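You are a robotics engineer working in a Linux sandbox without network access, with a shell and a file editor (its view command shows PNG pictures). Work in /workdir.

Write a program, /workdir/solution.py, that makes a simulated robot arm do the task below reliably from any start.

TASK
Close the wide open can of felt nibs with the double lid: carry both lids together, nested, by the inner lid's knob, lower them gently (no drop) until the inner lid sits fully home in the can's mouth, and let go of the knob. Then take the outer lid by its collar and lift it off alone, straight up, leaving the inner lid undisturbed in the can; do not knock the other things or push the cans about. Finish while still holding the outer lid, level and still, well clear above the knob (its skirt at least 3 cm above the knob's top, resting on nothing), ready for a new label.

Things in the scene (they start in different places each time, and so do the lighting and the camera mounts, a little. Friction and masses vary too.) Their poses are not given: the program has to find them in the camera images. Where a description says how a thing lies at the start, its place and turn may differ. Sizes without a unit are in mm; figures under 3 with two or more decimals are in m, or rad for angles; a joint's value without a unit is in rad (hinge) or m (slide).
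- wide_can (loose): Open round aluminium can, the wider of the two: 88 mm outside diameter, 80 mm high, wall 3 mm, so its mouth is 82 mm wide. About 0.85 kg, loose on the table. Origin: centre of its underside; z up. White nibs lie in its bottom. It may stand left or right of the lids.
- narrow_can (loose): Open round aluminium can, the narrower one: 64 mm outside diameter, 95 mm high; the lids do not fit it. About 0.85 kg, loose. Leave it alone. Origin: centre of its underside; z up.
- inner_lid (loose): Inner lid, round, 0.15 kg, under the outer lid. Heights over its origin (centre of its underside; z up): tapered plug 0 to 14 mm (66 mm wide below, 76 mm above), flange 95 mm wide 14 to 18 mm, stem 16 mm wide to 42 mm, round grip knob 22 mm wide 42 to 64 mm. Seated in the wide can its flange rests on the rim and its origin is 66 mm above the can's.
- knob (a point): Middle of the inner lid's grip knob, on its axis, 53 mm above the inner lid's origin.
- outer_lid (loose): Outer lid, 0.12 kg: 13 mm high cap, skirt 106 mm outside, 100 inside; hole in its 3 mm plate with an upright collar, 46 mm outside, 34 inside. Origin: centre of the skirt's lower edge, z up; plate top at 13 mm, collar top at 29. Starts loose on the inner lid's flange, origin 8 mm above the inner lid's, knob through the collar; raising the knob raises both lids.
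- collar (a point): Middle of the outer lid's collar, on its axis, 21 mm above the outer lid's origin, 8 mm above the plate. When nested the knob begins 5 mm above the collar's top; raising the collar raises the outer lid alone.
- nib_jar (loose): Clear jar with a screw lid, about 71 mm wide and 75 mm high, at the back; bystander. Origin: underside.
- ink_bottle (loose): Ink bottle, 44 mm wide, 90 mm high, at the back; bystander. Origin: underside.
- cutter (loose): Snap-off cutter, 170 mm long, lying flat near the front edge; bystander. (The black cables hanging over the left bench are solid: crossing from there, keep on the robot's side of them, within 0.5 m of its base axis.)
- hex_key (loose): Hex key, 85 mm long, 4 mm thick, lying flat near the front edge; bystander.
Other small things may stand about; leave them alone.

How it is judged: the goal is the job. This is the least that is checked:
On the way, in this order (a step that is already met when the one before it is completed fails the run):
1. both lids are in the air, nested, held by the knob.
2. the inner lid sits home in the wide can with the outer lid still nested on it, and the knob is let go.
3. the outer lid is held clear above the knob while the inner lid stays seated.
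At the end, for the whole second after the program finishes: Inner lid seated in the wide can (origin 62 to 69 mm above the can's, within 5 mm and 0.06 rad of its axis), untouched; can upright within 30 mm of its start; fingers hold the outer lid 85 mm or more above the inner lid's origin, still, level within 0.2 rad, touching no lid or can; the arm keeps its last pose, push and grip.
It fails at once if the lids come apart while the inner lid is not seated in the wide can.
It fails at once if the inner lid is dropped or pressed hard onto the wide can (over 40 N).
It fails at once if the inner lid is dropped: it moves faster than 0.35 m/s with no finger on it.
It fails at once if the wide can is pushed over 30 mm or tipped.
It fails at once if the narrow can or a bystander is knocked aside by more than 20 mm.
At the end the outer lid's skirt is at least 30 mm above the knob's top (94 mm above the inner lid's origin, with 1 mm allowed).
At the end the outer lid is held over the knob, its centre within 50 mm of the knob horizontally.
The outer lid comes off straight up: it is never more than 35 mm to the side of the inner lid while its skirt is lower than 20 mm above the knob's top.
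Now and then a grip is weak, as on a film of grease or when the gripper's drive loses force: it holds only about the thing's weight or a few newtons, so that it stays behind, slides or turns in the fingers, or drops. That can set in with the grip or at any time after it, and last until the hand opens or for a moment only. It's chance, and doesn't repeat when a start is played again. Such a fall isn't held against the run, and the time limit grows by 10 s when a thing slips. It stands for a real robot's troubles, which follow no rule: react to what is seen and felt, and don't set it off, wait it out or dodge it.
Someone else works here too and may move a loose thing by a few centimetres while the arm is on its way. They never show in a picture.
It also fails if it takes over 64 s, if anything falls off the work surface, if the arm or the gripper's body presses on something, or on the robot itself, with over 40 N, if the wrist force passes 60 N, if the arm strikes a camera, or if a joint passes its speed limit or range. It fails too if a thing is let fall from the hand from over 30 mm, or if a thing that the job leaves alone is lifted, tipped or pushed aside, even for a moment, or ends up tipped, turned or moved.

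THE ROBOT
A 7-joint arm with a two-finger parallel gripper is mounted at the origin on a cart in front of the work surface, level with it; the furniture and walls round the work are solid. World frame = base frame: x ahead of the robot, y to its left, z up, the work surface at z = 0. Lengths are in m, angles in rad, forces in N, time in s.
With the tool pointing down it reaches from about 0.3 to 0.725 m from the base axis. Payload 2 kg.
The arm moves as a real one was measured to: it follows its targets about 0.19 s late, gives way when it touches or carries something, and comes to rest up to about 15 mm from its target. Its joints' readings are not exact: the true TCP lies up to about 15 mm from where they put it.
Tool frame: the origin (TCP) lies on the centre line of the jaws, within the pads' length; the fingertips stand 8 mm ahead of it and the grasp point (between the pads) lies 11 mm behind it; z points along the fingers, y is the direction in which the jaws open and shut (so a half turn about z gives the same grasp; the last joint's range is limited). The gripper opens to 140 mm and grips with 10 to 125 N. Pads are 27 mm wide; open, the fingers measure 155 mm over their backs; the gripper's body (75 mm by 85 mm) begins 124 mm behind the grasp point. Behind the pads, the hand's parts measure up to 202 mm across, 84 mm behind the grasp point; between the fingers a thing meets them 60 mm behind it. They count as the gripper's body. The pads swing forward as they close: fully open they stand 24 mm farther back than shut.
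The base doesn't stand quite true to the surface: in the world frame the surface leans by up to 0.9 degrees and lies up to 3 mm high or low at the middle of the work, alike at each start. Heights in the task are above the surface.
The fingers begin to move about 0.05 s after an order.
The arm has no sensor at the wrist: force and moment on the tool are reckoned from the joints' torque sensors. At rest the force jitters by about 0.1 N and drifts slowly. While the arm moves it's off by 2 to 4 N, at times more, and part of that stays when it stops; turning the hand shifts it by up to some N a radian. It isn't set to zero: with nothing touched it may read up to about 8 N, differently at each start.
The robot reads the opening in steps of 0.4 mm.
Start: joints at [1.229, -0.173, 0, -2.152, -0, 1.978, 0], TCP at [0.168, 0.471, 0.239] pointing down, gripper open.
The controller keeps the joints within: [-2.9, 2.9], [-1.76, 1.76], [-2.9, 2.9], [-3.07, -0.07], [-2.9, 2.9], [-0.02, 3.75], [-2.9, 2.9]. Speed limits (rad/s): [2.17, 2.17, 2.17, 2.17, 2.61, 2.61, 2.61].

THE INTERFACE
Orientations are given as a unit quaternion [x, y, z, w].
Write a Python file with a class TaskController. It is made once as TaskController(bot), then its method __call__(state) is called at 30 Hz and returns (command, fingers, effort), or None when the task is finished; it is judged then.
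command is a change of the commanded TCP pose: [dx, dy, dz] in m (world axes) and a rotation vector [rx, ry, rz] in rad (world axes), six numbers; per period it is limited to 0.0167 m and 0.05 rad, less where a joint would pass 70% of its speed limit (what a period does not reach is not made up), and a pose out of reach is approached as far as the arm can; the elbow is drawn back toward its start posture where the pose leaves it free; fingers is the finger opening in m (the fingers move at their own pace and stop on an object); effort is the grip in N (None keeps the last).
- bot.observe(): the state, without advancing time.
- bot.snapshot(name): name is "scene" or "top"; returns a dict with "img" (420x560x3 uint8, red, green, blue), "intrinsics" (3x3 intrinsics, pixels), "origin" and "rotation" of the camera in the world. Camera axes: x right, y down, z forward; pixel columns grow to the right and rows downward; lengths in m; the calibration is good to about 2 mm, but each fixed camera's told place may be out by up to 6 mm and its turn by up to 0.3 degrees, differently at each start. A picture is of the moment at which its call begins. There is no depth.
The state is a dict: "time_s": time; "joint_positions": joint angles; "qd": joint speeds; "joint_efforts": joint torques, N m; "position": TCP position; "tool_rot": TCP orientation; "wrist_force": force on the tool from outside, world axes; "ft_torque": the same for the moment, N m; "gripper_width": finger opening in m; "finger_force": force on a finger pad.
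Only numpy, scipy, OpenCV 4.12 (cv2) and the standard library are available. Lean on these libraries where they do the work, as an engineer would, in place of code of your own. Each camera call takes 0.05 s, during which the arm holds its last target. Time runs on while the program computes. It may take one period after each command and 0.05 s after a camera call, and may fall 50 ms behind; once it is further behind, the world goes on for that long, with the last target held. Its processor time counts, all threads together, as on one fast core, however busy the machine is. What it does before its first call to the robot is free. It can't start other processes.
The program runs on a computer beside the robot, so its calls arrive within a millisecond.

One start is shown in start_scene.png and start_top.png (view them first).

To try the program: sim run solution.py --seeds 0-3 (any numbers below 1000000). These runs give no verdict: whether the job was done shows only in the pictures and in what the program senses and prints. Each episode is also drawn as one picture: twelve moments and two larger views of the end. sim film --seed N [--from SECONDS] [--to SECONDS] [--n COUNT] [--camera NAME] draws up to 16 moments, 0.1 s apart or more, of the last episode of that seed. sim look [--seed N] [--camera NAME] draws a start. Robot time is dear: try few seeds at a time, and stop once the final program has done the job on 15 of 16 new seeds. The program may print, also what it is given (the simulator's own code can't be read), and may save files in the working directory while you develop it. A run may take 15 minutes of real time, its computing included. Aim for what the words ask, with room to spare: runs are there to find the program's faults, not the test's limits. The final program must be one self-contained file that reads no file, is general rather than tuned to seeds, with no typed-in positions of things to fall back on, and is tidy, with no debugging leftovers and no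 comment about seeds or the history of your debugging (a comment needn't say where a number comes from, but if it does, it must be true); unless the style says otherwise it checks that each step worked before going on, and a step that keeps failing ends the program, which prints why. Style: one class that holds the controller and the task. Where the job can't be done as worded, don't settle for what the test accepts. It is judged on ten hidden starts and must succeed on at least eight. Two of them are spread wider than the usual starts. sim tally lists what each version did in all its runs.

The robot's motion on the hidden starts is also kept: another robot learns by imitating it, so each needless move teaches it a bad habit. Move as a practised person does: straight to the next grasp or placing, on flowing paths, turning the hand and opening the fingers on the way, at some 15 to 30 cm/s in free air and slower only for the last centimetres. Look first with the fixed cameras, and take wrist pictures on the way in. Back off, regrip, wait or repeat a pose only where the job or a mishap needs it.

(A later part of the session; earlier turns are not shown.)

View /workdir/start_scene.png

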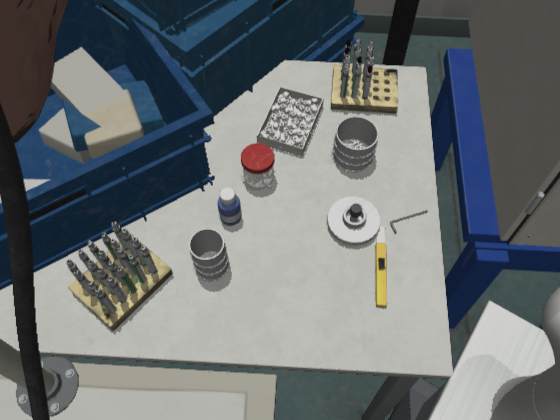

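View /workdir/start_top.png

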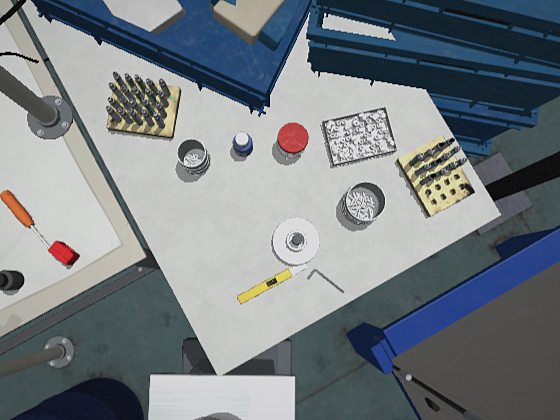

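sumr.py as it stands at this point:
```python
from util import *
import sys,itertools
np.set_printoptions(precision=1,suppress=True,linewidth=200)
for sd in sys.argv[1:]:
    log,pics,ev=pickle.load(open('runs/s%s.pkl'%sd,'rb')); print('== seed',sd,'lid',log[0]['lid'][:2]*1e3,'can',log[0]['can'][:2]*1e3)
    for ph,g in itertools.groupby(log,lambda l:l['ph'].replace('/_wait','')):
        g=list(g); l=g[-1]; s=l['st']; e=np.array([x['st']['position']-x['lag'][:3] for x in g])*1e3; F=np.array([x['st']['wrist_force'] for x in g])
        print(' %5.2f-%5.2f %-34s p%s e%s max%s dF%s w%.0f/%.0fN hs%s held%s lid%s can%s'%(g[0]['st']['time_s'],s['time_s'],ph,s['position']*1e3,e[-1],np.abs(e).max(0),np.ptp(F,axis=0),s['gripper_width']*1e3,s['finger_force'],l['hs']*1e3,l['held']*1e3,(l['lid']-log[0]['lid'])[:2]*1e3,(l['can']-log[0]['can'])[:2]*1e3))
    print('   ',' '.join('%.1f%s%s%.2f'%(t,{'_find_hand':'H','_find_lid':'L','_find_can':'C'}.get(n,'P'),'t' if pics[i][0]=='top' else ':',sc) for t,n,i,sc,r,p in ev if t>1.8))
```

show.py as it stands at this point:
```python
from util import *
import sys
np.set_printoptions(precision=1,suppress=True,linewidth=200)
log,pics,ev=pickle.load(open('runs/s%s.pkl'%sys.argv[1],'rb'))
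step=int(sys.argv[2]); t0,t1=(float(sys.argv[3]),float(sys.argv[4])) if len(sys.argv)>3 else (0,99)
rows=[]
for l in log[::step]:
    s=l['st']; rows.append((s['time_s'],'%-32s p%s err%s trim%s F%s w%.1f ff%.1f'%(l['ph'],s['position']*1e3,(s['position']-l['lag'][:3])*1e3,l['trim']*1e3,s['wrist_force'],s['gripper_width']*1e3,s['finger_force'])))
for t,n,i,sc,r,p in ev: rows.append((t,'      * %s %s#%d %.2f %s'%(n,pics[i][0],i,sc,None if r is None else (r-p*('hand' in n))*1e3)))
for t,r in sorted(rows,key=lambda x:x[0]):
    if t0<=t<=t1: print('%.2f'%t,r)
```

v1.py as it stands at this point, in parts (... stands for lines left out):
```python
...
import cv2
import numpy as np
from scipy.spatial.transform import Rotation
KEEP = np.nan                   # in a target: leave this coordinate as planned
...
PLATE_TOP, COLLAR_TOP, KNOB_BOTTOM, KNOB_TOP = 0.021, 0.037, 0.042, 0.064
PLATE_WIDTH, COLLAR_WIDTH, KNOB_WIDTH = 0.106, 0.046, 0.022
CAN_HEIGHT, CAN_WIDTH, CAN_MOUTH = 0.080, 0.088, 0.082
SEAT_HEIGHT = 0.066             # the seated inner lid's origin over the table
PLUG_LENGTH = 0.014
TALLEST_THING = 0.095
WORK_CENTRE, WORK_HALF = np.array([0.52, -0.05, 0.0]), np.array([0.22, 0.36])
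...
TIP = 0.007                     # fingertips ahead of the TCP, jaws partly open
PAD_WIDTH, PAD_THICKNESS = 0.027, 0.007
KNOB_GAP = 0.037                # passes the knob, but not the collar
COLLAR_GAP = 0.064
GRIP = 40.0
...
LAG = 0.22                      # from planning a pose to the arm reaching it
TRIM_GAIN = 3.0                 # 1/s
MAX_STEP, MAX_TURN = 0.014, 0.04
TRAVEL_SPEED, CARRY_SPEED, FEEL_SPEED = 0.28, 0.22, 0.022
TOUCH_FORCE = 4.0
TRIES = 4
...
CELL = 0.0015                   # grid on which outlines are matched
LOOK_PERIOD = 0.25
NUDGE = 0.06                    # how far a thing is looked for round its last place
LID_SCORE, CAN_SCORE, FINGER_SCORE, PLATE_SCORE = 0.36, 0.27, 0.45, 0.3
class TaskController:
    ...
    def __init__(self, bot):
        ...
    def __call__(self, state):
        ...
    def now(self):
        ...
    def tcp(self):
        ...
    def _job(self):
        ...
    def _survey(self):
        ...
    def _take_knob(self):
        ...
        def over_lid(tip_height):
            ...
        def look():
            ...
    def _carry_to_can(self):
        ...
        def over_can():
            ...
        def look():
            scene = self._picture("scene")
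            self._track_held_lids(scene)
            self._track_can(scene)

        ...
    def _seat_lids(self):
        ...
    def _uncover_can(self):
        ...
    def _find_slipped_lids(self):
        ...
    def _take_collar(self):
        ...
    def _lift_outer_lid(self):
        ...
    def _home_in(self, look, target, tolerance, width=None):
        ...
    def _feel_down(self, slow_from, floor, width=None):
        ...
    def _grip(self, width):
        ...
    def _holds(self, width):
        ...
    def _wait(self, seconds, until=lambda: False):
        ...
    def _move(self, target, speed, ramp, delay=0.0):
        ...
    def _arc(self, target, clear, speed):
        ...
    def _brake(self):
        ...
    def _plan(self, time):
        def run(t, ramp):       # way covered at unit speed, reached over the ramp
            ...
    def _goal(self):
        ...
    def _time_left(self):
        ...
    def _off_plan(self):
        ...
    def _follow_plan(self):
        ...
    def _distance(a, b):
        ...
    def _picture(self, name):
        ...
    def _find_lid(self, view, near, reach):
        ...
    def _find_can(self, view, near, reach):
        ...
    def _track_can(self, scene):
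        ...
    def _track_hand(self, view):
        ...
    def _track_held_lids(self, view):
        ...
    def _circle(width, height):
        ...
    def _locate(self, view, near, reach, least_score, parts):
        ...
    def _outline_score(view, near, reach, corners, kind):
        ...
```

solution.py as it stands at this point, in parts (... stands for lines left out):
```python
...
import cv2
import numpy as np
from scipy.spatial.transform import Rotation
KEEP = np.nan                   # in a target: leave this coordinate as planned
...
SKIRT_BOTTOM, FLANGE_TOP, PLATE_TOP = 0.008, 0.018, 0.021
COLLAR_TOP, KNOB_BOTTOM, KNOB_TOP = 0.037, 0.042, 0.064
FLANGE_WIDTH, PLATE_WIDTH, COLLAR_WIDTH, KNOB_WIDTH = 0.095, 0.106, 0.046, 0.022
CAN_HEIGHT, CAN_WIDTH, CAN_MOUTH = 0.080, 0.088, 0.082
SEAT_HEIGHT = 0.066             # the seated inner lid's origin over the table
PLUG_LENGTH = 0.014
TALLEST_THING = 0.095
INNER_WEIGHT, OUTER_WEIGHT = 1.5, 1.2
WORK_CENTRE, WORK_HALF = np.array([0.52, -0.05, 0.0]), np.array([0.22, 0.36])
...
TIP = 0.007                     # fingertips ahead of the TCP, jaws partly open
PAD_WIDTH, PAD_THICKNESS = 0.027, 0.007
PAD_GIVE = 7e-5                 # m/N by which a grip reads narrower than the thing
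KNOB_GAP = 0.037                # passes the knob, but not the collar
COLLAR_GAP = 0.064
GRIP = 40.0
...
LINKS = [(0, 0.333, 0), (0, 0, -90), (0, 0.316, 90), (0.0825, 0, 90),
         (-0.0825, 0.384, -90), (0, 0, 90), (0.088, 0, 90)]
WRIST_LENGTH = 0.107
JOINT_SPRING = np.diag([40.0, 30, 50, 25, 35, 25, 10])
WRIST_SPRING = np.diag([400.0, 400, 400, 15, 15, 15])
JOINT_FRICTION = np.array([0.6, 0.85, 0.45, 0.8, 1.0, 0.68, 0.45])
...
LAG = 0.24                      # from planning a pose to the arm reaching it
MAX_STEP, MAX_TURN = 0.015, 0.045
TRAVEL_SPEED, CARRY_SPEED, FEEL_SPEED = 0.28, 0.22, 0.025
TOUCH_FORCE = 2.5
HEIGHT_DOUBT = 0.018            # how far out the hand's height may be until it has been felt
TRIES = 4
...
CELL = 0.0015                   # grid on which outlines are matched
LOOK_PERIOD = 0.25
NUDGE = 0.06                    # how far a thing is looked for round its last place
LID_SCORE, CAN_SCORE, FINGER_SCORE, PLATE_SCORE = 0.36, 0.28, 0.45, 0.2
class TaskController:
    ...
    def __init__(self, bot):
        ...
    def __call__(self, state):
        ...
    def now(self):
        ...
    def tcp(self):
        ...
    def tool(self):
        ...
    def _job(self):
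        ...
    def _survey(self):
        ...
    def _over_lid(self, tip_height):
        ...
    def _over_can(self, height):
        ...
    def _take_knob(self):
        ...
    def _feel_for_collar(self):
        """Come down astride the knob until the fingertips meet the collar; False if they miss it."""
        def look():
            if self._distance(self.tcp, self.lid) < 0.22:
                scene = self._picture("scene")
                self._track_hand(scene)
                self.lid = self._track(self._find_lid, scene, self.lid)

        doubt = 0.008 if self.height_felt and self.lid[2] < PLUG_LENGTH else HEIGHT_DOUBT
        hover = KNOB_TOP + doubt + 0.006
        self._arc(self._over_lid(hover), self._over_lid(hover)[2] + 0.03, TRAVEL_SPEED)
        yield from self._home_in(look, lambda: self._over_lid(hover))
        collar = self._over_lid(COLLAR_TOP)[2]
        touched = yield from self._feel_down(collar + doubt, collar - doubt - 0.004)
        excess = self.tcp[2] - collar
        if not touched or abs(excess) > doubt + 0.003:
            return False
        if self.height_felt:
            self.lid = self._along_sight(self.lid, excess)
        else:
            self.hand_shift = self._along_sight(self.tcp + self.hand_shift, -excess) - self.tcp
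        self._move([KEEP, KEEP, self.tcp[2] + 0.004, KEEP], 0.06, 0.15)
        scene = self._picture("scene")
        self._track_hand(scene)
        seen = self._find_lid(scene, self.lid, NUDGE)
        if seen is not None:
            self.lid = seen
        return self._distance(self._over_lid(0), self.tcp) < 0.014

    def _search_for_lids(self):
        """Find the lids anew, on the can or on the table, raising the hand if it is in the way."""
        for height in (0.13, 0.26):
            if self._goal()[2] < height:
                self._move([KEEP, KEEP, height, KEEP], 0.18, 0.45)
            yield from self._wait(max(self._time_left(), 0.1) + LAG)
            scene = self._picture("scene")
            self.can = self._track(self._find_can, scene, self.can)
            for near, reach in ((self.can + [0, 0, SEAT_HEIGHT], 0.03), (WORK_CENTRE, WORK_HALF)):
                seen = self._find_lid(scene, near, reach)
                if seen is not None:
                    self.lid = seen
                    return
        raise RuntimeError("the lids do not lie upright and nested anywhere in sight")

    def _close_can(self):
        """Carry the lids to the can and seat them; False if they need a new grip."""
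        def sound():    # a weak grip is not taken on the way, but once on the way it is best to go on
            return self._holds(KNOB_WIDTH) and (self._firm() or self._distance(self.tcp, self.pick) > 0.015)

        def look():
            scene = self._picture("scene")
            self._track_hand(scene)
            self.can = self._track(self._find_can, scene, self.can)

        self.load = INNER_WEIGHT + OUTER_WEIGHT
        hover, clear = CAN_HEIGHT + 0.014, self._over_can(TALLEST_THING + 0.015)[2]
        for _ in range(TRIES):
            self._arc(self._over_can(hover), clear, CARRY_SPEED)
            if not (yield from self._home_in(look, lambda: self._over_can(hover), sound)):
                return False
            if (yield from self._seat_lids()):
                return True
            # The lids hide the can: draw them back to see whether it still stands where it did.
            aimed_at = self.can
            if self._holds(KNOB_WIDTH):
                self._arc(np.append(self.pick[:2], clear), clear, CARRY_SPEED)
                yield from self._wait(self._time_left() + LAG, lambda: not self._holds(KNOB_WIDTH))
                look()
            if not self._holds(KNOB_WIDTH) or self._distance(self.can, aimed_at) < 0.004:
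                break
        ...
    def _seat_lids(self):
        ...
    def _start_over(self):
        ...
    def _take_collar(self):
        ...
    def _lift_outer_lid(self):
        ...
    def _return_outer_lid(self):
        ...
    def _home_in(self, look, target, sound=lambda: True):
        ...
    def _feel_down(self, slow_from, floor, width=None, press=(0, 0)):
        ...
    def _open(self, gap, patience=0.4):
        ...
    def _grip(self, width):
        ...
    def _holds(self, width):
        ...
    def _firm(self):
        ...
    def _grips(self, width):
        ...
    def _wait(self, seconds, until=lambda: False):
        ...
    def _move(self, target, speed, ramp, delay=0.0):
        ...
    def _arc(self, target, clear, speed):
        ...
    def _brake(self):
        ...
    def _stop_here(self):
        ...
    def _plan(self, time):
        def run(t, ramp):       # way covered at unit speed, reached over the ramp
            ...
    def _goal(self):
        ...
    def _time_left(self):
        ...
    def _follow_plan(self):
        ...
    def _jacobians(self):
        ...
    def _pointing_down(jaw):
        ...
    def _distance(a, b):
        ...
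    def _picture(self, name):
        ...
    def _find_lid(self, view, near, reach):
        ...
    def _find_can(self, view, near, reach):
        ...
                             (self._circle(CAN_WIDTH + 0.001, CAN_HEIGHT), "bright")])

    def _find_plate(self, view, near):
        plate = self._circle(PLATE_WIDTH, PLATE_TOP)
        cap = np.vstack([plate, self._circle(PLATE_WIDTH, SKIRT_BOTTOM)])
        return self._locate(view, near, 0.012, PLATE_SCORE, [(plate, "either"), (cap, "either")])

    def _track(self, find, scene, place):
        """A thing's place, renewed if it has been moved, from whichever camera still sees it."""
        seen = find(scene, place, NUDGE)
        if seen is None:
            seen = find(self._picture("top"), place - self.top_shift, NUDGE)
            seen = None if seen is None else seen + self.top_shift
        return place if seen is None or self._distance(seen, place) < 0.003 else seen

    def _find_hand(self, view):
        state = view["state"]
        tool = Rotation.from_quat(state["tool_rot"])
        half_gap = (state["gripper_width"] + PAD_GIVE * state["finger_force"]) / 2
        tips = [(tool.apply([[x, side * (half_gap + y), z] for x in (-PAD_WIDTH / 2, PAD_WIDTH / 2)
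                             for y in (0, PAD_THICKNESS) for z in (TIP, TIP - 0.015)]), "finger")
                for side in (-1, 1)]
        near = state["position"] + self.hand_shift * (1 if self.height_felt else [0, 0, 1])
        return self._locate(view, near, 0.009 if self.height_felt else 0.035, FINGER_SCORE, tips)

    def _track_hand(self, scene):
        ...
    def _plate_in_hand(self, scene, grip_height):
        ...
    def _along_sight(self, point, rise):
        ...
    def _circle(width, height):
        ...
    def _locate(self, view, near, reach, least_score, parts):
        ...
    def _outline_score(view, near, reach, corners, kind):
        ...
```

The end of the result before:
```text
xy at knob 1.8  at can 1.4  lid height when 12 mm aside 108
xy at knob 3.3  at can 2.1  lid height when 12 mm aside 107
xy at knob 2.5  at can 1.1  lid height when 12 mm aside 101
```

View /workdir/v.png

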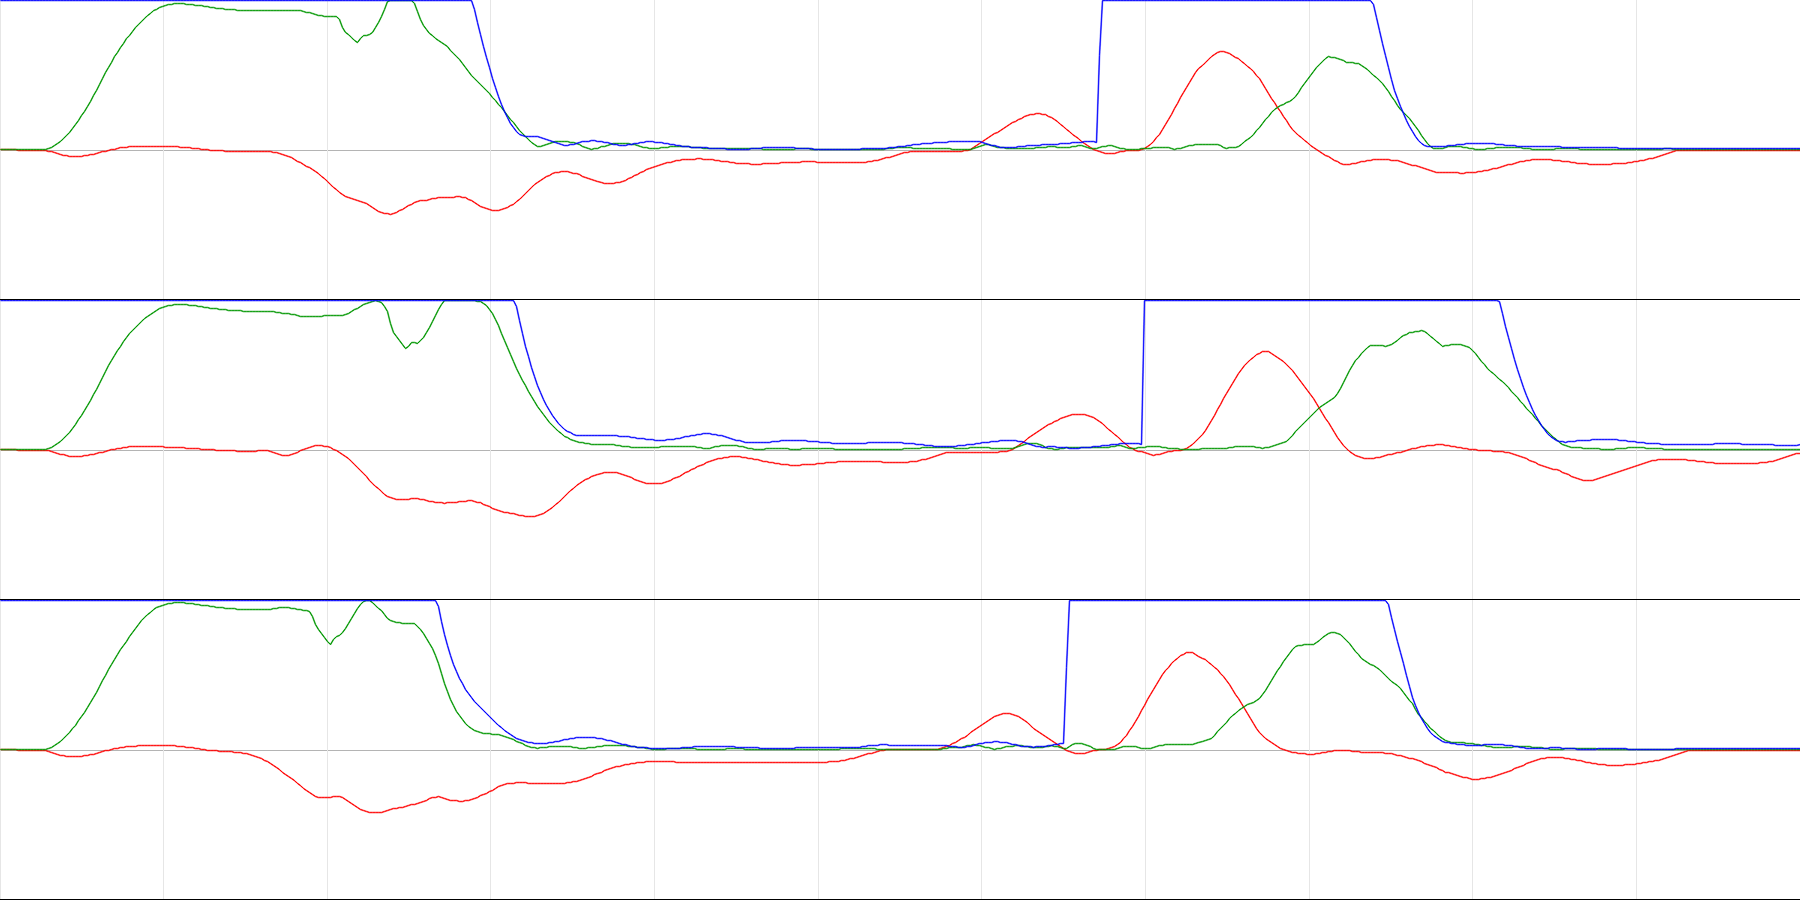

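```bash
cd /workdir; python3 - <<'E'
s=open('solution.py').read()
def rep(a,b):
    global s
    assert s.count(a)==1,(s.count(a),a)
    s=s.replace(a,b)
def sect(a,b,new):
    global s
    i=s.index(a); j=s.index(b,i); s=s[:i]+new+s[j:]
rep('''            if self._distance(self.tcp, self.lid) < 0.22:
                scene = self._picture("scene")
                self._track_hand(scene)
                self.lid = self._track(self._find_lid, scene, self.lid)
''','''            if self._distance(self.tcp, self.lid) < 0.22:
                scene = self._picture("scene")
                self._track_hand(scene)
                self._track_lid(scene)
''')
rep('''        scene = self._picture("scene")
        self._track_hand(scene)
        seen = self._find_lid(scene, self.lid, NUDGE)
        if seen is not None:
            self.lid = seen
        return''','''        look()
        return''')
rep('''            self.can = self._track(self._find_can, scene, self.can)
            for near''','''            self._track_can(scene)
            for near''')
rep('''        def look():
            scene = self._picture("scene")
            self._track_hand(scene)
            self.can = self._track(self._find_can, scene, self.can)

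''','''        def look():     # one picture at a time: from the top while the arm hides the can from the side
            nonlocal hidden
            if hidden and self._distance(self.tcp, self.can) > 0.10:
                hidden = self._track_can(self._picture("top"), self.top_shift)
            else:
                scene = self._picture("scene")
                self._track_hand(scene)
                hidden = not self._track_can(scene)

        hidden = False
''')
rep('''                look()
            if not self._holds(KNOB_WIDTH) or''','''                if not self._track_can(self._picture("scene")):
                    self._track_can(self._picture("top"), self.top_shift)
            if not self._holds(KNOB_WIDTH) or''')
sect('    def _track(self','    def _find_hand','''    def _track_lid(self, scene):
        seen = self._find_lid(scene, self.lid, NUDGE)
        if seen is not None:
            self.lid = seen

    def _track_can(self, view, shift=0.0):
        """Renew the can's place if it has been moved; False if this view does not show it."""
        seen = self._find_can(view, self.can - shift, NUDGE)
        if seen is not None and self._distance(seen + shift, self.can) > 0.003:
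            self.can = seen + shift
        return seen is not None

''')
open('solution.py','w').write(s)
E
cat > inj1.py <<'E'

_B2=TaskController
class TaskController(_B2):
    n_seat=0; n_feel=0; n_lift=0; n_close=0; weak_until=-1; weak_from=99; drop=None
    def _feel_for_collar(s):
        s.n_feel+=1
        if s.n_feel==1: s.lid=s.lid+[.022,-.02,0]
        return (yield from super()._feel_for_collar())
    def _track_lid(s,sc):
        if s.n_feel>1 or s.tcp[2]<.06: super()._track_lid(sc)
    def _close_can(s):
        s.n_close+=1
        if s.n_close==1: s.weak_from=s.now+.55; s.weak_until=s.now+1.5
        if s.n_close==2: s.can=s.can+OFF
        return (yield from super()._close_can())
    def _track_can(s,*a):
        return super()._track_can(*a) if s.n_seat else False
    def _seat_lids(s):
        s.n_seat+=1
        return (yield from super()._seat_lids())
    def _lift_outer_lid(s):
        s.n_lift+=1
        if s.n_lift==1: s.weak_from=s.now+1.4; s.weak_until=s.now+2
        if s.n_lift==2: s.drop=s.now+.65
        return (yield from super()._lift_outer_lid())
    def __call__(s,st):
        if s.weak_from<st['time_s']<s.weak_until: st=dict(st,finger_force=8.)
        r=super().__call__(st)
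        if r and s.drop and s.drop<st['time_s']<s.drop+.15: r=(r[0],.055,r[2])
        return r
E
cat > goi.sh <<'E'
cat solution.py tail.py $2 > dev.py; echo "$3" >> dev.py; sim run dev.py --seeds $1 > out.txt; cat out.txt | grep -v -e 'drawn' -e 'printed:'
awk '/^seed [0-9]+:/{s=$2; sub(":","",s)} /LOG/{system("mv "$2" runs/s"s".pkl")}' out.txt
E
bash goi.sh 20 inj1.py "OFF=np.array([.02,.02,0])"; python3 sumr.py 20 | cut -c1-260
```

```text
seed 20: ran (31.49 s, 0.07 s of it while the program computed)
  peaks (forces smoothed over 0.04 s; joint_speed as a share of its limit): {'wrist_N': 8.2, 'joint_speed': 0.46}
    Done: the can is closed and the outer lid is held above the knob.
    LOG runs/23745_36422.pkl
1 run
== seed 20 lid [456.7 -47. ] can [ 406.5 -226.3]
  0.00- 2.96 _take_knob/_feel_for_collar/_feel_for_collar/_home_in p[455.9 -33.1 124. ] e[-3.6  6.   1.4] max[9.9 6.3 3.8] dF[6.5 7.2 4.6] w37/0N hs[-6.3  0.8  0. ] held[0. 0. 0.] lid[0. 0.] can[0. 0.]
  2.99- 4.49 _take_knob/_feel_for_collar/_feel_for_collar/_feel_down p[463.2 -47.4  47.4] e[0.2 0.4 2. ] max[3.4 6.3 2. ] dF[ 4.5  1.9 13.5] w37/3N hs[-6.3  0.8  0. ] held[0. 0. 0.] lid[0. 0.] can[0. 0.]
  4.53- 5.67 _take_knob/_search_for_lids        p[463.8 -48.1 132.4] e[ 0.8 -0.3  2.4] max[3.2 0.8 3.9] dF[ 3.2  2.4 12.6] w37/0N hs[0. 0. 0.] held[0. 0. 0.] lid[-22.  20.] can[0. 0.]
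  5.71- 6.53 _take_knob/_feel_for_collar/_feel_for_collar/_home_in p[450.4 -36.4 123.9] e[ 0.3  0.6 -2.4] max[2.2 1.  3. ] dF[2.6 2.7 4.3] w37/0N hs[-5.   1.3  0. ] held[0. 0. 0.] lid[-21.9  20. ] can[0. 0.]
  6.56- 8.06 _take_knob/_feel_for_collar/_feel_for_collar/_feel_down p[440.5 -28.3  47.8] e[ 0.7 -0.   2.4] max[2.  0.9 2.4] dF[ 4.9  4.6 14.4] w37/3N hs[-5.   1.3  0. ] held[0. 0. 0.] lid[-21.9  20. ] can[0. 0.]
  8.09- 8.54 _take_knob                         p[440.4 -27.   48.7] e[ 0.1 -0.6 -3.1] max[1.7 0.6 3.2] dF[2.4 1.4 7.9] w37/0N hs[-4.6 -0.5 -3.8] held[0. 0. 0.] lid[-21.   20.1] can[0. 0.]
  8.57- 8.74 _take_knob/_grip                   p[439.8 -26.3  50.6] e[-0.5 -0.  -1.2] max[0.5 0.4 2.9] dF[3.2 0.7 9.5] w20/40N hs[-4.6 -0.5 -3.8] held[0. 0. 0.] lid[-21.   20.1] can[0. 0.]
  8.78- 9.31 _close_can/_close_can/_home_in     p[440.  -26.3  64.3] e[-0.3  0.  -2.7] max[1.4 0.5 2.7] dF[2.  2.  3.4] w20/40N hs[-4.6 -0.5 -3.8] held[ -0.1  -0.4 -46.8] lid[-21.   20.1] can[0. 0.]
  9.34-11.71 _start_over/_feel_down             p[439.8 -27.   50.4] e[ 0.3 -0.6  3.2] max[3.3 1.  3.3] dF[ 7.   4.4 20.7] w20/40N hs[-4.6 -0.5 -3.8] held[ -0.1  -0.4 -46.8] lid[-21.   20.1] can[0. 0.]
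 11.74-11.84 _start_over/_open                  p[440.2 -26.9  50.2] e[ 0.7 -0.5 -0.2] max[0.7 0.6 0.2] dF[0.9 0.3 2.6] w29/0N hs[-4.6 -0.5 -3.8] held[ -0.1  -0.4 -46.8] lid[-21.   20.1] can[0. 0.]
 11.88-12.04 _take_knob/_grip                   p[440.5 -26.7  50.6] e[ 1.  -0.3  0.3] max[1.  0.5 0.3] dF[ 4.6  1.4 18.5] w20/39N hs[-4.6 -0.5 -3.8] held[ -0.1  -0.4 -46.8] lid[-21.   20.1] can[0. 0.]
 12.07-14.07 _close_can/_close_can/_home_in     p[ 431.8 -192.7  159.9] e[-1.3  0.3 -0.5] max[3.6 2.5 2.7] dF[4.1 5.7 7.6] w20/39N hs[-3.5  1.2 -3.8] held[ -0.4   0.2 -46.7] lid[-21.   20.1] can[20. 20.]
 14.11-14.89 _close_can/_close_can/_seat_lids/_seat_lids/_feel_down p[ 430.7 -207.9  131.8] e[ 0.4 -0.   2.3] max[2.2 0.9 2.3] dF[ 3.3  3.5 12. ] w20/39N hs[-3.2  2.  -3.8] held[ -0.4   0.2 -46.7] lid[-21.   20.1] can[20. 20.]
 14.93-17.14 _close_can/_close_can              p[439.5 -28.1 160.3] e[-0.8 -1.4 -0.3] max[4.7 5.6 4.1] dF[3.9 5.3 9. ] w20/39N hs[-3.2  2.  -3.8] held[ -0.4   0.2 -46.7] lid[-21.   20.1] can[20. 20.]
 17.18-18.81 _close_can/_close_can/_home_in     p[ 411.5 -206.7  161.2] e[-1.6  1.5  0.6] max[4.5 4.3 1.6] dF[2.7 7.2 3.6] w20/39N hs[-2.7  1.4 -3.8] held[ -0.4   0.2 -46.7] lid[-21.   20.1] can[-0. -0.]
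 18.89-20.19 _close_can/_close_can/_seat_lids/_seat_lids/_feel_down p[ 409.9 -227.9  117.9] e[-0.1  0.7  2.6] max[1.3 0.8 2.6] dF[5.2 2.7 9.6] w20/39N hs[-2.7  1.4 -3.8] held[ -0.4   0.2 -46.7] lid[-21.   20.1] can[-0. -0.]
 20.23-20.26 _take_collar/_open                 p[ 409.9 -227.9  117.9] e[-0.1  0.7 -0. ] max[0.1 0.7 0. ] dF[0.2 0.6 1.1] w20/40N hs[-3.1  1.3 -5.2] held[ -0.4   0.2 -46.7] lid[ -50.2 -179.4] can[-0. -0.]
 20.29-20.89 _take_collar                       p[ 409.5 -227.   106.6] e[-0.   0.8  2.5] max[0.3 0.8 3.3] dF[2.  2.9 2.2] w64/0N hs[-3.1  1.3 -5.2] held[ -0.4   0.2 -46.7] lid[ -50.2 -179.4] can[-0. -0.]
 20.93-21.12 _take_collar/_grip                 p[ 410.  -228.3  103.5] e[ 0.5 -0.6  0.3] max[0.5 0.8 1.7] dF[5.1 2.5 7.8] w44/40N hs[-3.1  1.3 -5.2] held[ -0.4   0.2 -46.7] lid[ -50.2 -179.4] can[-0. -0.]
 21.16-22.54 _lift_outer_lid/_lift_outer_lid    p[ 410.5 -228.4  188.9] e[ 1.  -0.7  0.1] max[1.1 0.9 3.2] dF[2.6 3.6 4.8] w44/40N hs[-3.1  1.3 -5.2] held[ -0.4   0.2 -46.7] lid[ -50.2 -179.4] can[-0. -0.]
 22.57-25.07 _return_outer_lid/_feel_down       p[ 409.4 -227.6  102.8] e[-0.2  0.1  1.6] max[1.2 0.8 2.1] dF[4.2 4.1 5. ] w44/40N hs[-3.1  1.3 -5.2] held[ -0.4   0.2 -46.7] lid[ -50.2 -179.4] can[-0. -0.]
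 25.11-25.24 _return_outer_lid/_open            p[ 409.5 -227.7  102.8] e[-0.   0.   1.6] max[0.2 0.1 1.6] dF[0.6 0.5 1.3] w61/0N hs[-3.1  1.3 -5.2] held[ -0.4   0.2 -46.7] lid[ -50.2 -179.4] can[-0. -0.]
 25.27-25.74 _take_collar                       p[ 409.3 -227.6  102.6] e[-0.2  0.1 -0. ] max[0.2 0.1 1.7] dF[0.3 0.4 0.8] w64/0N hs[-3.1  1.3 -5.2] held[ -0.4   0.2 -46.7] lid[ -50.2 -179.4] can[-0. -0.]
 25.77-25.98 _take_collar/_grip                 p[ 410.1 -227.9  103.8] e[ 0.6 -0.2  0.7] max[0.6 0.2 0.7] dF[2.6 1.9 4.1] w44/40N hs[-3.1  1.3 -5.2] held[ -0.4   0.2 -46.7] lid[ -50.2 -179.4] can[-0. -0.]
 26.01-26.69 _lift_outer_lid/_lift_outer_lid    p[ 410.3 -228.3  118.9] e[ 0.8 -0.6 -1.9] max[0.8 0.6 3.5] dF[1.9 1.5 3.8] w44/40N hs[-3.1  1.3 -5.2] held[ -0.4   0.2 -46.7] lid[ -50.2 -179.4] can[-0. -0.]
 26.73-26.73 _return_outer_lid/_feel_down       p[ 410.5 -228.4  121.5] e[ 1.  -0.7 -1.2] max[1.  0.7 1.2] dF[0. 0. 0.] w46/9N hs[-3.1  1.3 -5.2] held[ -0.4   0.2 -46.7] lid[ -50.2 -179.4] can[-0. -0.]
 26.76-26.89 _return_outer_lid/_open            p[ 411.4 -228.7  135.3] e[ 1.9 -1.1  2.5] max[1.9 1.1 2.5] dF[0.6 1.2 0.7] w57/0N hs[-3.1  1.3 -5.2] held[ -0.4   0.2 -46.7] lid[ -50.2 -179.4] can[-0. -0.]
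 26.93-27.93 _take_collar                       p[ 408.4 -227.2  102.6] e[-1.1  0.5 -1.7] max[1.7 0.9 3.1] dF[3.  3.3 5.1] w64/0N hs[-3.1  1.3 -5.2] held[ -0.4   0.2 -46.7] lid[ -50.2 -179.4] can[-0. -0.]
 27.96-28.16 _take_collar/_grip                 p[ 409.6 -227.5  103.2] e[0.1 0.2 0. ] max[1.1 0.4 1.6] dF[3.8 2.  6.9] w44/40N hs[-3.1  1.3 -5.2] held[ -0.4   0.2 -46.7] lid[ -50.2 -179.4] can[-0. -0.]
 28.19-30.01 _lift_outer_lid/_lift_outer_lid    p[ 410.1 -227.9  212.3] e[ 0.6 -0.2  1.1] max[1.2 0.7 3.4] dF[3.5 3.5 5.1] w44/40N hs[-3.1  1.3 -5.2] held[ -0.4   0.2 -46.7] lid[ -50.2 -179.4] can[-0. -0.]
 30.04-30.04                                    p[ 410.1 -227.9  212.3] e[ 0.6 -0.2  1.1] max[0.6 0.2 1.1] dF[0. 0. 0.] w44/40N hs[-3.1  1.3 -5.2] held[ -0.4   0.2 -46.7] lid[ -50.2 -179.4] can[-0. -0.]
    2.1H:0.55 2.4H:0.57 2.7H:0.64 4.5H:0.54 4.5L:0.44 5.7L:0.18 5.7L:0.55 6.0H:0.69 6.0L:0.59 6.3H:0.68 6.3L:0.59 8.1H:0.52 8.1L:0.36 12.8H:0.55 13.5H:0.59 13.8H:0.60 14.1H:0.60 14.9P:0.28 17.2C:0.06 17.2Ct0.48 17.5Ct0.52 17.9Ct0.52 18.2Ct0.52 18.5H:0.59 18.5C
```

```bash
cd /workdir; cat > inj2.py <<'E'

_B2=TaskController
class TaskController(_B2):
    n_seat=0; n_close=0; drop=None
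    def _close_can(s):
        s.n_close+=1
        if s.n_close==1: s.can=s.can+OFF
        return (yield from super()._close_can())
    def _track_can(s,*a):
        return super()._track_can(*a) if s.n_seat or not OFF.any() else False
    def _seat_lids(s):
        s.n_seat+=1
        return (yield from super()._seat_lids())
    def __call__(s,st):
        r=super().__call__(st)
        if r and s.n_close and s.drop is None and s._distance(s.tcp+s.hand_shift,s.can)<DROP: s.drop=st['time_s']
        if r and s.drop and st['time_s']<s.drop+.12: r=(r[0],.03,r[2])
        return r
E
bash goi.sh 21 inj2.py "OFF=np.array([-.012,.026,0]);DROP=0"; bash goi.sh 19 inj2.py "OFF=np.zeros(3);DROP=.2"; python3 sumr.py 21 19 | cut -c1-230; python3 show.py 21 1 7.8 9.2 | cut -c1-170
```

```text
seed 21: ran (19.14 s, 0.09 s of it while the program computed)
  peaks (forces smoothed over 0.04 s; joint_speed as a share of its limit): {'wrist_N': 8.23, 'joint_speed': 0.42}
    Done: the can is closed and the outer lid is held above the knob.
    LOG runs/24470_36837.pkl
1 run
seed 19: ran (18.67 s, 0.14 s of it while the program computed)
  peaks (forces smoothed over 0.04 s; joint_speed as a share of its limit): {'wrist_N': 8.45, 'joint_speed': 0.45}
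    Done: the can is closed and the outer lid is held above the knob.
    LOG runs/25258_35214.pkl
1 run
== seed 21 lid [ 412.2 -206. ] can [516.4  12.3]
  0.00- 3.41 _take_knob/_feel_for_collar/_home_in p[ 407.4 -195.3  123. ] e[-4.1  6.3  0.2] max[9.1 6.6 4. ] dF[4.2 4.9 5.3] w37/0N hs[-0.7  5.5  0. ] held[0. 0. 0.] lid[0.1 0.1] can[0. 0.]
  3.44- 4.91 _take_knob/_feel_for_collar/_feel_down p[ 414.2 -211.4   49. ] e[ 1.3 -0.   2.8] max[3.8 7.  2.8] dF[ 3.6  3.3 12.9] w37/4N hs[-0.7  5.5  0. ] held[0. 0. 0.] lid[0.1 0.1] can[0. 0.]
  4.94- 5.46 _take_knob                         p[ 411.5 -211.    49.8] e[-0.1 -1.4 -3.2] max[2.4 1.9 3.6] dF[3.  2.3 9.2] w37/0N hs[ 1.3  3.9 -5. ] held[0. 0. 0.] lid[0.7 0.2] can[0. 0.]
  5.49- 5.66 _take_knob/_grip                   p[ 411.5 -209.5   52.1] e[-0.1  0.1 -1. ] max[0.3 1.1 2.9] dF[ 3.1  0.7 11.4] w20/40N hs[ 1.3  3.9 -5. ] held[0. 0. 0.] lid[0.7 0.2] can[0. 0.]
  5.69- 8.01 _close_can/_close_can/_home_in     p[495.5  14.8 161.1] e[-1.4  0.2 -1. ] max[3.5 3.9 4. ] dF[4. 6. 6.] w20/40N hs[-1.5  4.  -5. ] held[ -0.1  -0.2 -47.1] lid[0.7 0.2] can[-12.  26.]
  8.04- 8.96 _close_can/_close_can/_seat_lids/_seat_lids/_feel_down p[507.1  32.  130.5] e[ 1.1 -2.6  2.7] max[3.  3.  2.7] dF[2.6 2.3 4.6] w20/40N hs[-2.1  3.9 -5. ] held[ -0.1  -0.2 -47.1] lid[0.7 0.2] can[-12.  26.]
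  8.99-11.61 _close_can/_close_can              p[ 409.2 -207.4  162.2] e[-2.2  2.1  0.1] max[4.  5.7 4.8] dF[4.7 4.3 9.2] w20/40N hs[-2.1  3.9 -5. ] held[ -0.1  -0.2 -47.1] lid[0.7 0.2] can[-12.  26.]
 11.64-13.44 _close_can/_close_can/_home_in     p[511.7  -5.1 161.4] e[ 0.   0.5 -0.6] max[2.2 3.7 0.6] dF[5.1 6.7 3.4] w20/40N hs[-0.8  4.  -5. ] held[ -0.1  -0.2 -47.1] lid[0.7 0.2] can[0.  0.1]
 13.47-14.88 _close_can/_close_can/_seat_lids/_seat_lids/_feel_down p[518.5   8.6 116.7] e[ 1.2 -0.   2.3] max[1.4 0.8 2.3] dF[ 6.3  3.7 19.7] w20/40N hs[-0.8  4.  -5. ] held[ -0.1  -0.2 -47.1] lid[0.7 0.2] can[0.  0.1]
 14.91-14.94 _take_collar/_open                 p[518.7   8.6 116.7] e[ 1.3 -0.  -0.1] max[1.3 0.  0.1] dF[0.4 0.1 0.9] w20/40N hs[-2.   4.1 -3.6] held[ -0.1  -0.2 -47.1] lid[104.3 218.4] can[0.  0.1]
 14.97-15.57 _take_collar                       p[517.6   8.4 105.1] e[-0.9  0.1  2.4] max[1.6 0.1 3. ] dF[2.6 1.9 2. ] w64/0N hs[-2.   4.1 -3.6] held[ -0.1  -0.2 -47.1] lid[104.3 218.4] can[0.  0.1]
 15.61-15.81 _take_collar/_grip                 p[519.4   8.4 101.5] e[ 0.9  0.  -0.1] max[0.9 0.1 1.7] dF[ 4.5  2.9 10. ] w44/40N hs[-2.   4.1 -3.6] held[ -0.1  -0.2 -47.1] lid[104.3 218.4] can[0.  0.1]
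 15.84-17.66 _lift_outer_lid                    p[519.2   7.9 210.6] e[ 0.7 -0.5  1. ] max[1.8 0.6 3.6] dF[3.2 2.7 4.6] w44/40N hs[-2.   4.1 -3.6] held[ -0.1  -0.2 -47.1] lid[104.3 218.4] can[0.  0.1]
 17.69-17.69                                    p[519.2   7.9 210.6] e[ 0.7 -0.5  1. ] max[0.7 0.5 1. ] dF[0. 0. 0.] w44/40N hs[-2.   4.1 -3.6] held[ -0.1  -0.2 -47.1] lid[104.3 218.4] can[0.  0.1]
    2.5H:0.55 2.5L:0.23 2.8H:0.63 2.8L:0.27 3.2H:0.64 3.2L:0.55 4.9H:0.59 4.9L:0.47 6.5H:0.60 7.1H:0.58 7.7H:0.63 8.0H:0.49 9.0P:0.27 11.6C:0.43 12.0Ct0.49 12.3Ct0.50 12.6Ct0.49 12.9Ct0.22 13.2H:0.62 13.2C:0.21 15.8H:0.52 15.8P:0.
== seed 19 lid [458.    5.7] can [ 477.  -296.7]
  0.00- 2.81 _take_knob/_feel_for_collar/_home_in p[458.   12.8 124.2] e[-6.7  5.5  2.7] max[10.   6.   3.8] dF[4.2 6.3 4.7] w37/0N hs[-10.9   7.    0. ] held[0. 0. 0.] lid[0. 0.] can[0. 0.]
  2.84- 4.42 _take_knob/_feel_for_collar/_feel_down p[469.6  -2.1  47.6] e[1.4 0.7 3.1] max[6.1 5.8 3.4] dF[ 4.9  3.4 11.1] w37/3N hs[-10.3   8.3   0. ] held[0. 0. 0.] lid[-0.  -0.1] can[0. 0.]
  4.46- 4.94 _take_knob                         p[468.5  -1.6  48.5] e[ 1.  -0.2 -3.2] max[2.3 0.7 3.4] dF[3.8 2.1 8.7] w37/0N hs[-9.5  7.  -3.7] held[0. 0. 0.] lid[-0.  -0.1] can[0. 0.]
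  4.97- 5.14 _take_knob/_grip                   p[467.7  -1.   50.4] e[ 0.2  0.5 -1.2] max[0.8 0.5 3. ] dF[1.3 0.6 9.6] w20/40N hs[-9.5  7.  -3.7] held[0. 0. 0.] lid[-0.  -0.1] can[0. 0.]
  5.17- 6.89 _close_can/_close_can/_home_in     p[ 472.5 -126.2  160. ] e[-2.6 -3.4 -0.4] max[3.3 3.4 3.8] dF[3.5 7.6 7.5] w22/4N hs[-9.5  7.  -3.7] held[  0.1  -0.4 -46.8] lid[-0.  -0.1] can[0. 0.]
  6.97- 7.04 _start_over/_open                  p[ 476.5 -159.8  163.6] e[-0.7 -4.2  3.2] max[1.4 5.  3.2] dF[1.  2.5 0.3] w32/0N hs[-9.5  7.  -3.7] held[  0.1  -0.4 -46.8] lid[-0.  -0.1] can[0. 0.]
  7.08- 8.01 _start_over/_search_for_lids       p[ 485.5 -280.5  159.6] e[ 0.5  1.  -0.8] max[4.4 3.2 4.9] dF[2.8 2.8 2.1] w37/0N hs[-9.5  7.  -3.7] held[  0.1  -0.4 -46.8] lid[-0.  -0.1] can[0. 0.]
  8.04- 9.19 _take_knob/_feel_for_collar/_home_in p[ 516.6 -178.4  127.9] e[-0.6  4.5  1.8] max[4.  4.6 2.3] dF[3.3 3.3 2.6] w37/0N hs[-3.8  5.2 -3.7] held[  0.1  -0.4 -46.8] lid[  63.1 -162.8] can[0. 0.]
  9.22-10.49 _take_knob/_feel_for_collar/_feel_down p[ 525.  -163.4   49. ] e[ 0.2 -1.1  4. ] max[1.3 4.4 4. ] dF[5.1 4.  6.3] w37/2N hs[-3.8  5.2 -3.7] held[  0.1  -0.4 -46.8] lid[  63.1 -162.8] can[0. 0.]
 10.53-11.01 _take_knob                         p[ 526.2 -164.2   49.9] e[-1.   0.9 -3. ] max[1.1 1.5 3.3] dF[2.2 0.9 9. ] w37/0N hs[-6.1  8.8 -3.7] held[  0.1  -0.4 -46.8] lid[  63.1 -161.9] can[0. 0.]
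 11.04-11.21 _take_knob/_grip                   p[ 526.9 -164.9   51.9] e[-0.3  0.1 -1.1] max[0.9 0.7 2.8] dF[2.6 0.9 8.6] w20/40N hs[-6.1  8.8 -3.7] held[  0.1  -0.4 -46.8] lid[  63.1 -161.9] can[0. 0.]
 11.24-13.07 _close_can/_close_can/_home_in     p[ 483.9 -294.9  159.9] e[-2.5 -2.2 -0.6] max[3.4 2.9 2.7] dF[4.6 4.1 4.7] w20/40N hs[-2.5 11.  -3.7] held[  0.   -0.3 -46.9] lid[  63.1 -161.9] can[0. 0.]
 13.11-14.41 _close_can/_close_can/_seat_lids/_seat_lids/_feel_down p[ 479.9 -305.2  118.6] e[0.5 2.2 3.1] max[2.5 2.2 3.1] dF[5.1 3.7 8.1] w20/41N hs[-2.5 11.  -3.7] held[  0.   -0.3 -46.9] lid[  63.1 -161.9] can[0. 0.]
 14.44-14.47 _take_collar/_open                 p[ 479.9 -305.2  118.5] e[ 0.5  2.2 -0. ] max[0.5 2.2 0. ] dF[0.2 0.3 0.6] w20/41N hs[-3.   8.8 -5.6] held[  0.   -0.3 -46.9] lid[  19.  -302.4] can[0. 0.]
 14.51-15.11 _take_collar                       p[ 480.5 -304.2  107.2] e[0.6 1.4 2.5] max[0.8 2.2 3.3] dF[3.1 2.1 2.7] w64/0N hs[-3.   8.8 -5.6] held[  0.   -0.3 -46.9] lid[  19.  -302.4] can[0. 0.]
 15.14-15.34 _take_collar/_grip                 p[ 480.5 -305.7  103.8] e[ 0.6 -0.2  0.1] max[0.6 1.5 1.6] dF[2.7 1.8 7.3] w44/40N hs[-3.   8.8 -5.6] held[  0.   -0.3 -46.9] lid[  19.  -302.4] can[0. 0.]
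 15.38-17.19 _lift_outer_lid                    p[ 481.1 -304.8  212.7] e[1.1 0.7 1.1] max[1.8 1.3 3.4] dF[3.3 2.5 6.4] w44/40N hs[-3.   8.8 -5.6] held[  0.   -0.3 -46.9] lid[  19.  -302.4] can[0. 0.]
 17.23-17.23                                    p[ 481.  -304.9  212.7] e[1.1 0.6 1.1] max[1.1 0.6 1.1] dF[0. 0. 0.] w44/40N hs[-3.   8.8 -5.6] held[  0.   -0.3 -46.9] lid[  19.  -302.4] can[0. 0.]
    1.9H:0.40 1.9L:0.19 2.2H:0.54 2.2L:0.31 2.5H:0.58 2.5L:0.26 2.8H:0.64 2.8L:0.56 4.5H:0.24 4.5L:0.22 5.9H:0.36 5.9C:0.07 6.3Ct0.51 6.6Ct0.51 6.9Ct0.50 8.0C:0.31 8.0L:0.20 8.0L:0.56 8.4H:0.66 8.4L:0.57 8.7H:0.66 8.7L:0.57 9.0H:0
7.81 _close_can/_close_can/_home_in   p[484.4 -15.1 162.4] err[-1.   0.7  0.3] trim[4.9 3.  6.8] F[-3.1  3.7 -2.4] w19.7 ff39.9
7.84 _close_can/_close_can/_home_in   p[486.7  -9.1 162.2] err[-1.   0.8  0.1] trim[4.6 2.9 6.8] F[-2.9  4.4 -2.6] w19.7 ff39.9
7.88 _close_can/_close_can/_home_in   p[488.6  -3.7 162. ] err[-1.1  0.6 -0.1] trim[4.4 2.9 6.9] F[-4.2  1.8 -3.1] w19.7 ff39.9
7.91 _close_can/_close_can/_home_in   p[490.5   1.4 161.8] err[-1.3  0.3 -0.3] trim[4.3 2.8 7. ] F[-4.4  2.1 -4.3] w19.7 ff39.9
7.94 _close_can/_close_can/_home_in   p[492.3   6.3 161.6] err[-1.3  0.3 -0.5] trim[4.4 2.7 7. ] F[-4.   2.8 -4.7] w19.7 ff39.9
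7.97 _close_can/_close_can/_home_in   p[493.9  10.8 161.4] err[-1.4  0.2 -0.7] trim[4.9 2.6 7. ] F[-4.2  3.1 -4.5] w19.7 ff39.9
8.01 _close_can/_close_can/_home_in   p[495.5  14.8 161.1] err[-1.4  0.2 -1. ] trim[5.8 2.5 7. ] F[-5.7  2.  -2.7] w19.7 ff39.9
8.04 _close_can/_close_can/_seat_lids/_seat_lids/_feel_down p[496.9  18.5 160.8] err[-1.3  0.2 -1.2] trim[7.  2.4 7. ] F[-4.9  1.2 -2.8] w19.7 ff39.9
8.04       * _find_hand scene#11 0.49 [-2.1  3.9 -5. ]
8.12 _close_can/_close_can/_seat_lids/_seat_lids/_feel_down p[499.9  25.5 159.7] err[-1.6 -0.2 -1.6] trim[7.7 2.2 7. ] F[-5.6  2.3 -2.9] w19.7 ff39.9
8.16 _close_can/_close_can/_seat_lids/_seat_lids/_feel_down p[500.8  27.5 159.1] err[-1.9 -0.6 -1.5] trim[8.  2.1 6.8] F[-4.9  3.3 -3.1] w19.7 ff39.9
8.19 _close_can/_close_can/_seat_lids/_seat_lids/_feel_down p[501.4  29.  158.3] err[-2.3 -1.  -1.3] trim[7.9 2.  6.5] F[-5.   3.2 -2. ] w19.7 ff39.9
8.22 _close_can/_close_can/_seat_lids/_seat_lids/_feel_down p[501.9  30.  157.5] err[-2.8 -1.5 -0.9] trim[7.8 2.  6.1] F[-5.1  3.  -2.6] w19.7 ff39.9
8.26 _close_can/_close_can/_seat_lids/_seat_lids/_feel_down p[502.3  30.7 156.3] err[-3.  -2.  -0.7] trim[7.6 2.  5.7] F[-4.1  3.1 -2.5] w19.7 ff39.9
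8.29 _close_can/_close_can/_seat_lids/_seat_lids/_feel_down p[502.8  31.1 155. ] err[-2.9 -2.4 -0.5] trim[7.2 2.2 5.2] F[-4.8  3.5 -2.3] w19.7 ff39.9
8.32 _close_can/_close_can/_seat_lids/_seat_lids/_feel_down p[503.3  31.3 153.5] err[-2.6 -2.7 -0.4] trim[6.9 2.3 4.9] F[-5.   2.8 -1.5] w19.7 ff39.9
8.36 _close_can/_close_can/_seat_lids/_seat_lids/_feel_down p[503.9  31.4 151.9] err[-2.1 -2.9 -0.4] trim[6.5 2.5 4.7] F[-4.6  2.  -1.9] w19.7 ff39.9
8.39 _close_can/_close_can/_seat_lids/_seat_lids/_feel_down p[504.5  31.4 150.2] err[-1.5 -3.  -0.5] trim[6.2 2.7 4.6] F[-5.3  1.9 -1.6] w19.7 ff39.9
8.43 _close_can/_close_can/_seat_lids/_seat_lids/_feel_down p[505.2  31.5 148.5] err[-0.8 -3.  -0.4] trim[5.8 2.9 4.5] F[-5.2  2.8 -1.4] w19.7 ff39.9
8.46 _close_can/_close_can/_seat_lids/_seat_lids/_feel_down p[505.9  31.5 146.5] err[-0.2 -3.  -0.2] trim[5.4 3.  4.4] F[-4.2  1.8 -0.9] w19.7 ff39.9
8.49 _close_can/_close_can/_seat_lids/_seat_lids/_feel_down p[506.4  31.6 144.4] err[ 0.3 -2.9  0. ] trim[5.  3.  4.4] F[-4.3  2.7 -0.9] w19.7 ff39.9
8.53 _close_can/_close_can/_seat_lids/_seat_lids/_feel_down p[506.7  31.7 142.2] err[ 0.7 -2.9  0.2] trim[4.6 3.1 4.4] F[-3.1  3.2 -1.2] w19.7 ff39.9
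8.56 _close_can/_close_can/_seat_lids/_seat_lids/_feel_down p[506.9  31.7 140.1] err[ 0.8 -2.8  0.3] trim[4.3 3.1 4.5] F[-3.9  2.7 -1.5] w19.7 ff39.9
8.59 _close_can/_close_can/_seat_lids/_seat_lids/_feel_down p[506.9  31.7 138. ] err[ 0.8 -2.8  0.1] trim[4.  3.1 4.6] F[-4.2  2.1 -2. ] w19.7 ff39.9
8.62 _close_can/_close_can/_seat_lids/_seat_lids/_feel_down p[506.7  31.7 136.2] err[ 0.7 -2.8 -0.3] trim[3.8 3.2 4.9] F[-3.5  1.7 -2.1] w19.7 ff39.9
8.66 _close_can/_close_can/_seat_lids/_seat_lids/_feel_down p[506.5  31.7 134.5] err[ 0.5 -2.9 -0.9] trim[3.7 3.2 5.2] F[-3.   2.4 -2.4] w19.7 ff39.9
8.69 _close_can/_close_can/_seat_lids/_seat_lids/_feel_down p[506.3  31.7 133.1] err[ 0.2 -2.8 -1.4] trim[3.7 3.3 5.6] F[-3.   2.4 -3.1] w19.7 ff39.9
8.72 _close_can/_close_can/_seat_lids/_seat_lids/_feel_down p[506.   31.7 131.8] err[-0.  -2.9 -1.8] trim[3.8 3.3 5.9] F[-3.9  2.1 -3.3] w19.7 ff39.9
8.76 _close_can/_close_can/_seat_lids/_seat_lids/_feel_down p[505.8  31.6 130.8] err[-0.3 -2.9 -2. ] trim[4.  3.4 6.1] F[-3.6  2.2 -2.2] w19.7 ff39.9
8.79 _close_can/_close_can/_seat_lids/_seat_lids/_feel_down p[505.9  31.7 130.5] err[-0.2 -2.9 -1.4] trim[4.1 3.5 6.1] F[-4.8  1.7  1.4] w19.7 ff40.3
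8.82 _close_can/_close_can/_seat_lids/_seat_lids/_feel_down p[506.4  31.8 130.7] err[ 0.3 -2.8 -0.5] trim[4.1 3.5 5.8] F[-3.5  1.6 -0.9] w19.7 ff40.0
8.86 _close_can/_close_can/_seat_lids/_seat_lids/_feel_down p[506.6  31.8 130.6] err[ 0.5 -2.7  0.3] trim[4.  3.5 5.4] F[-4.   1.8 -0.6] w19.7 ff40.1
8.89 _close_can/_close_can/_seat_lids/_seat_lids/_feel_down p[506.8  31.9 130.6] err[ 0.7 -2.6  1.1] trim[3.9 3.5 4.8] F[-4.2  1.9 -0.4] w19.7 ff40.2
8.93 _close_can/_close_can/_seat_lids/_seat_lids/_feel_down p[507.   31.9 130.6] err[ 0.9 -2.6  1.9] trim[3.9 3.5 4.3] F[-4.3  2.1  0.3] w19.7 ff40.2
8.96 _close_can/_close_can/_seat_lids/_seat_lids/_feel_down p[507.1  32.  130.5] err[ 1.1 -2.6  2.7] trim[3.8 3.5 3.7] F[-4.9  2.3  1.2] w19.7 ff40.2
8.99 _close_can/_close_can/_wait      p[507.3  32.  130.5] err[ 1.3 -2.5  0. ] trim[2.3 3.5 5.2] F[-5.3  2.8  1.6] w19.7 ff40.3
8.99       * _find_plate scene#12 0.27 [510.7  32.9  66. ]
9.07 _close_can/_close_can/_wait      p[507.9  32.  130.4] err[ 1.8 -2.5 -0. ] trim[1.2 3.5 6.2] F[-5.9  3.2  4.1] w19.7 ff40.5
9.11 _close_can/_close_can/_wait      p[508.   32.  130.4] err[ 2.  -2.5 -0.1] trim[0.4 3.5 6.8] F[-6.   3.   3.9] w19.7 ff40.5
9.14 _close_can/_close_can/_wait      p[508.1  32.1 130.5] err[ 2.  -2.4  0. ] trim[-0.2  3.5  7.2] F[-5.6  3.3  2.8] w19.7 ff40.5
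9.18 _close_can/_close_can/_wait      p[508.1  32.1 130.5] err[ 2.1 -2.4  0.1] trim[-0.6  3.5  7.4] F[-4.3  3.2 -0.3] w19.7 ff40.1
```

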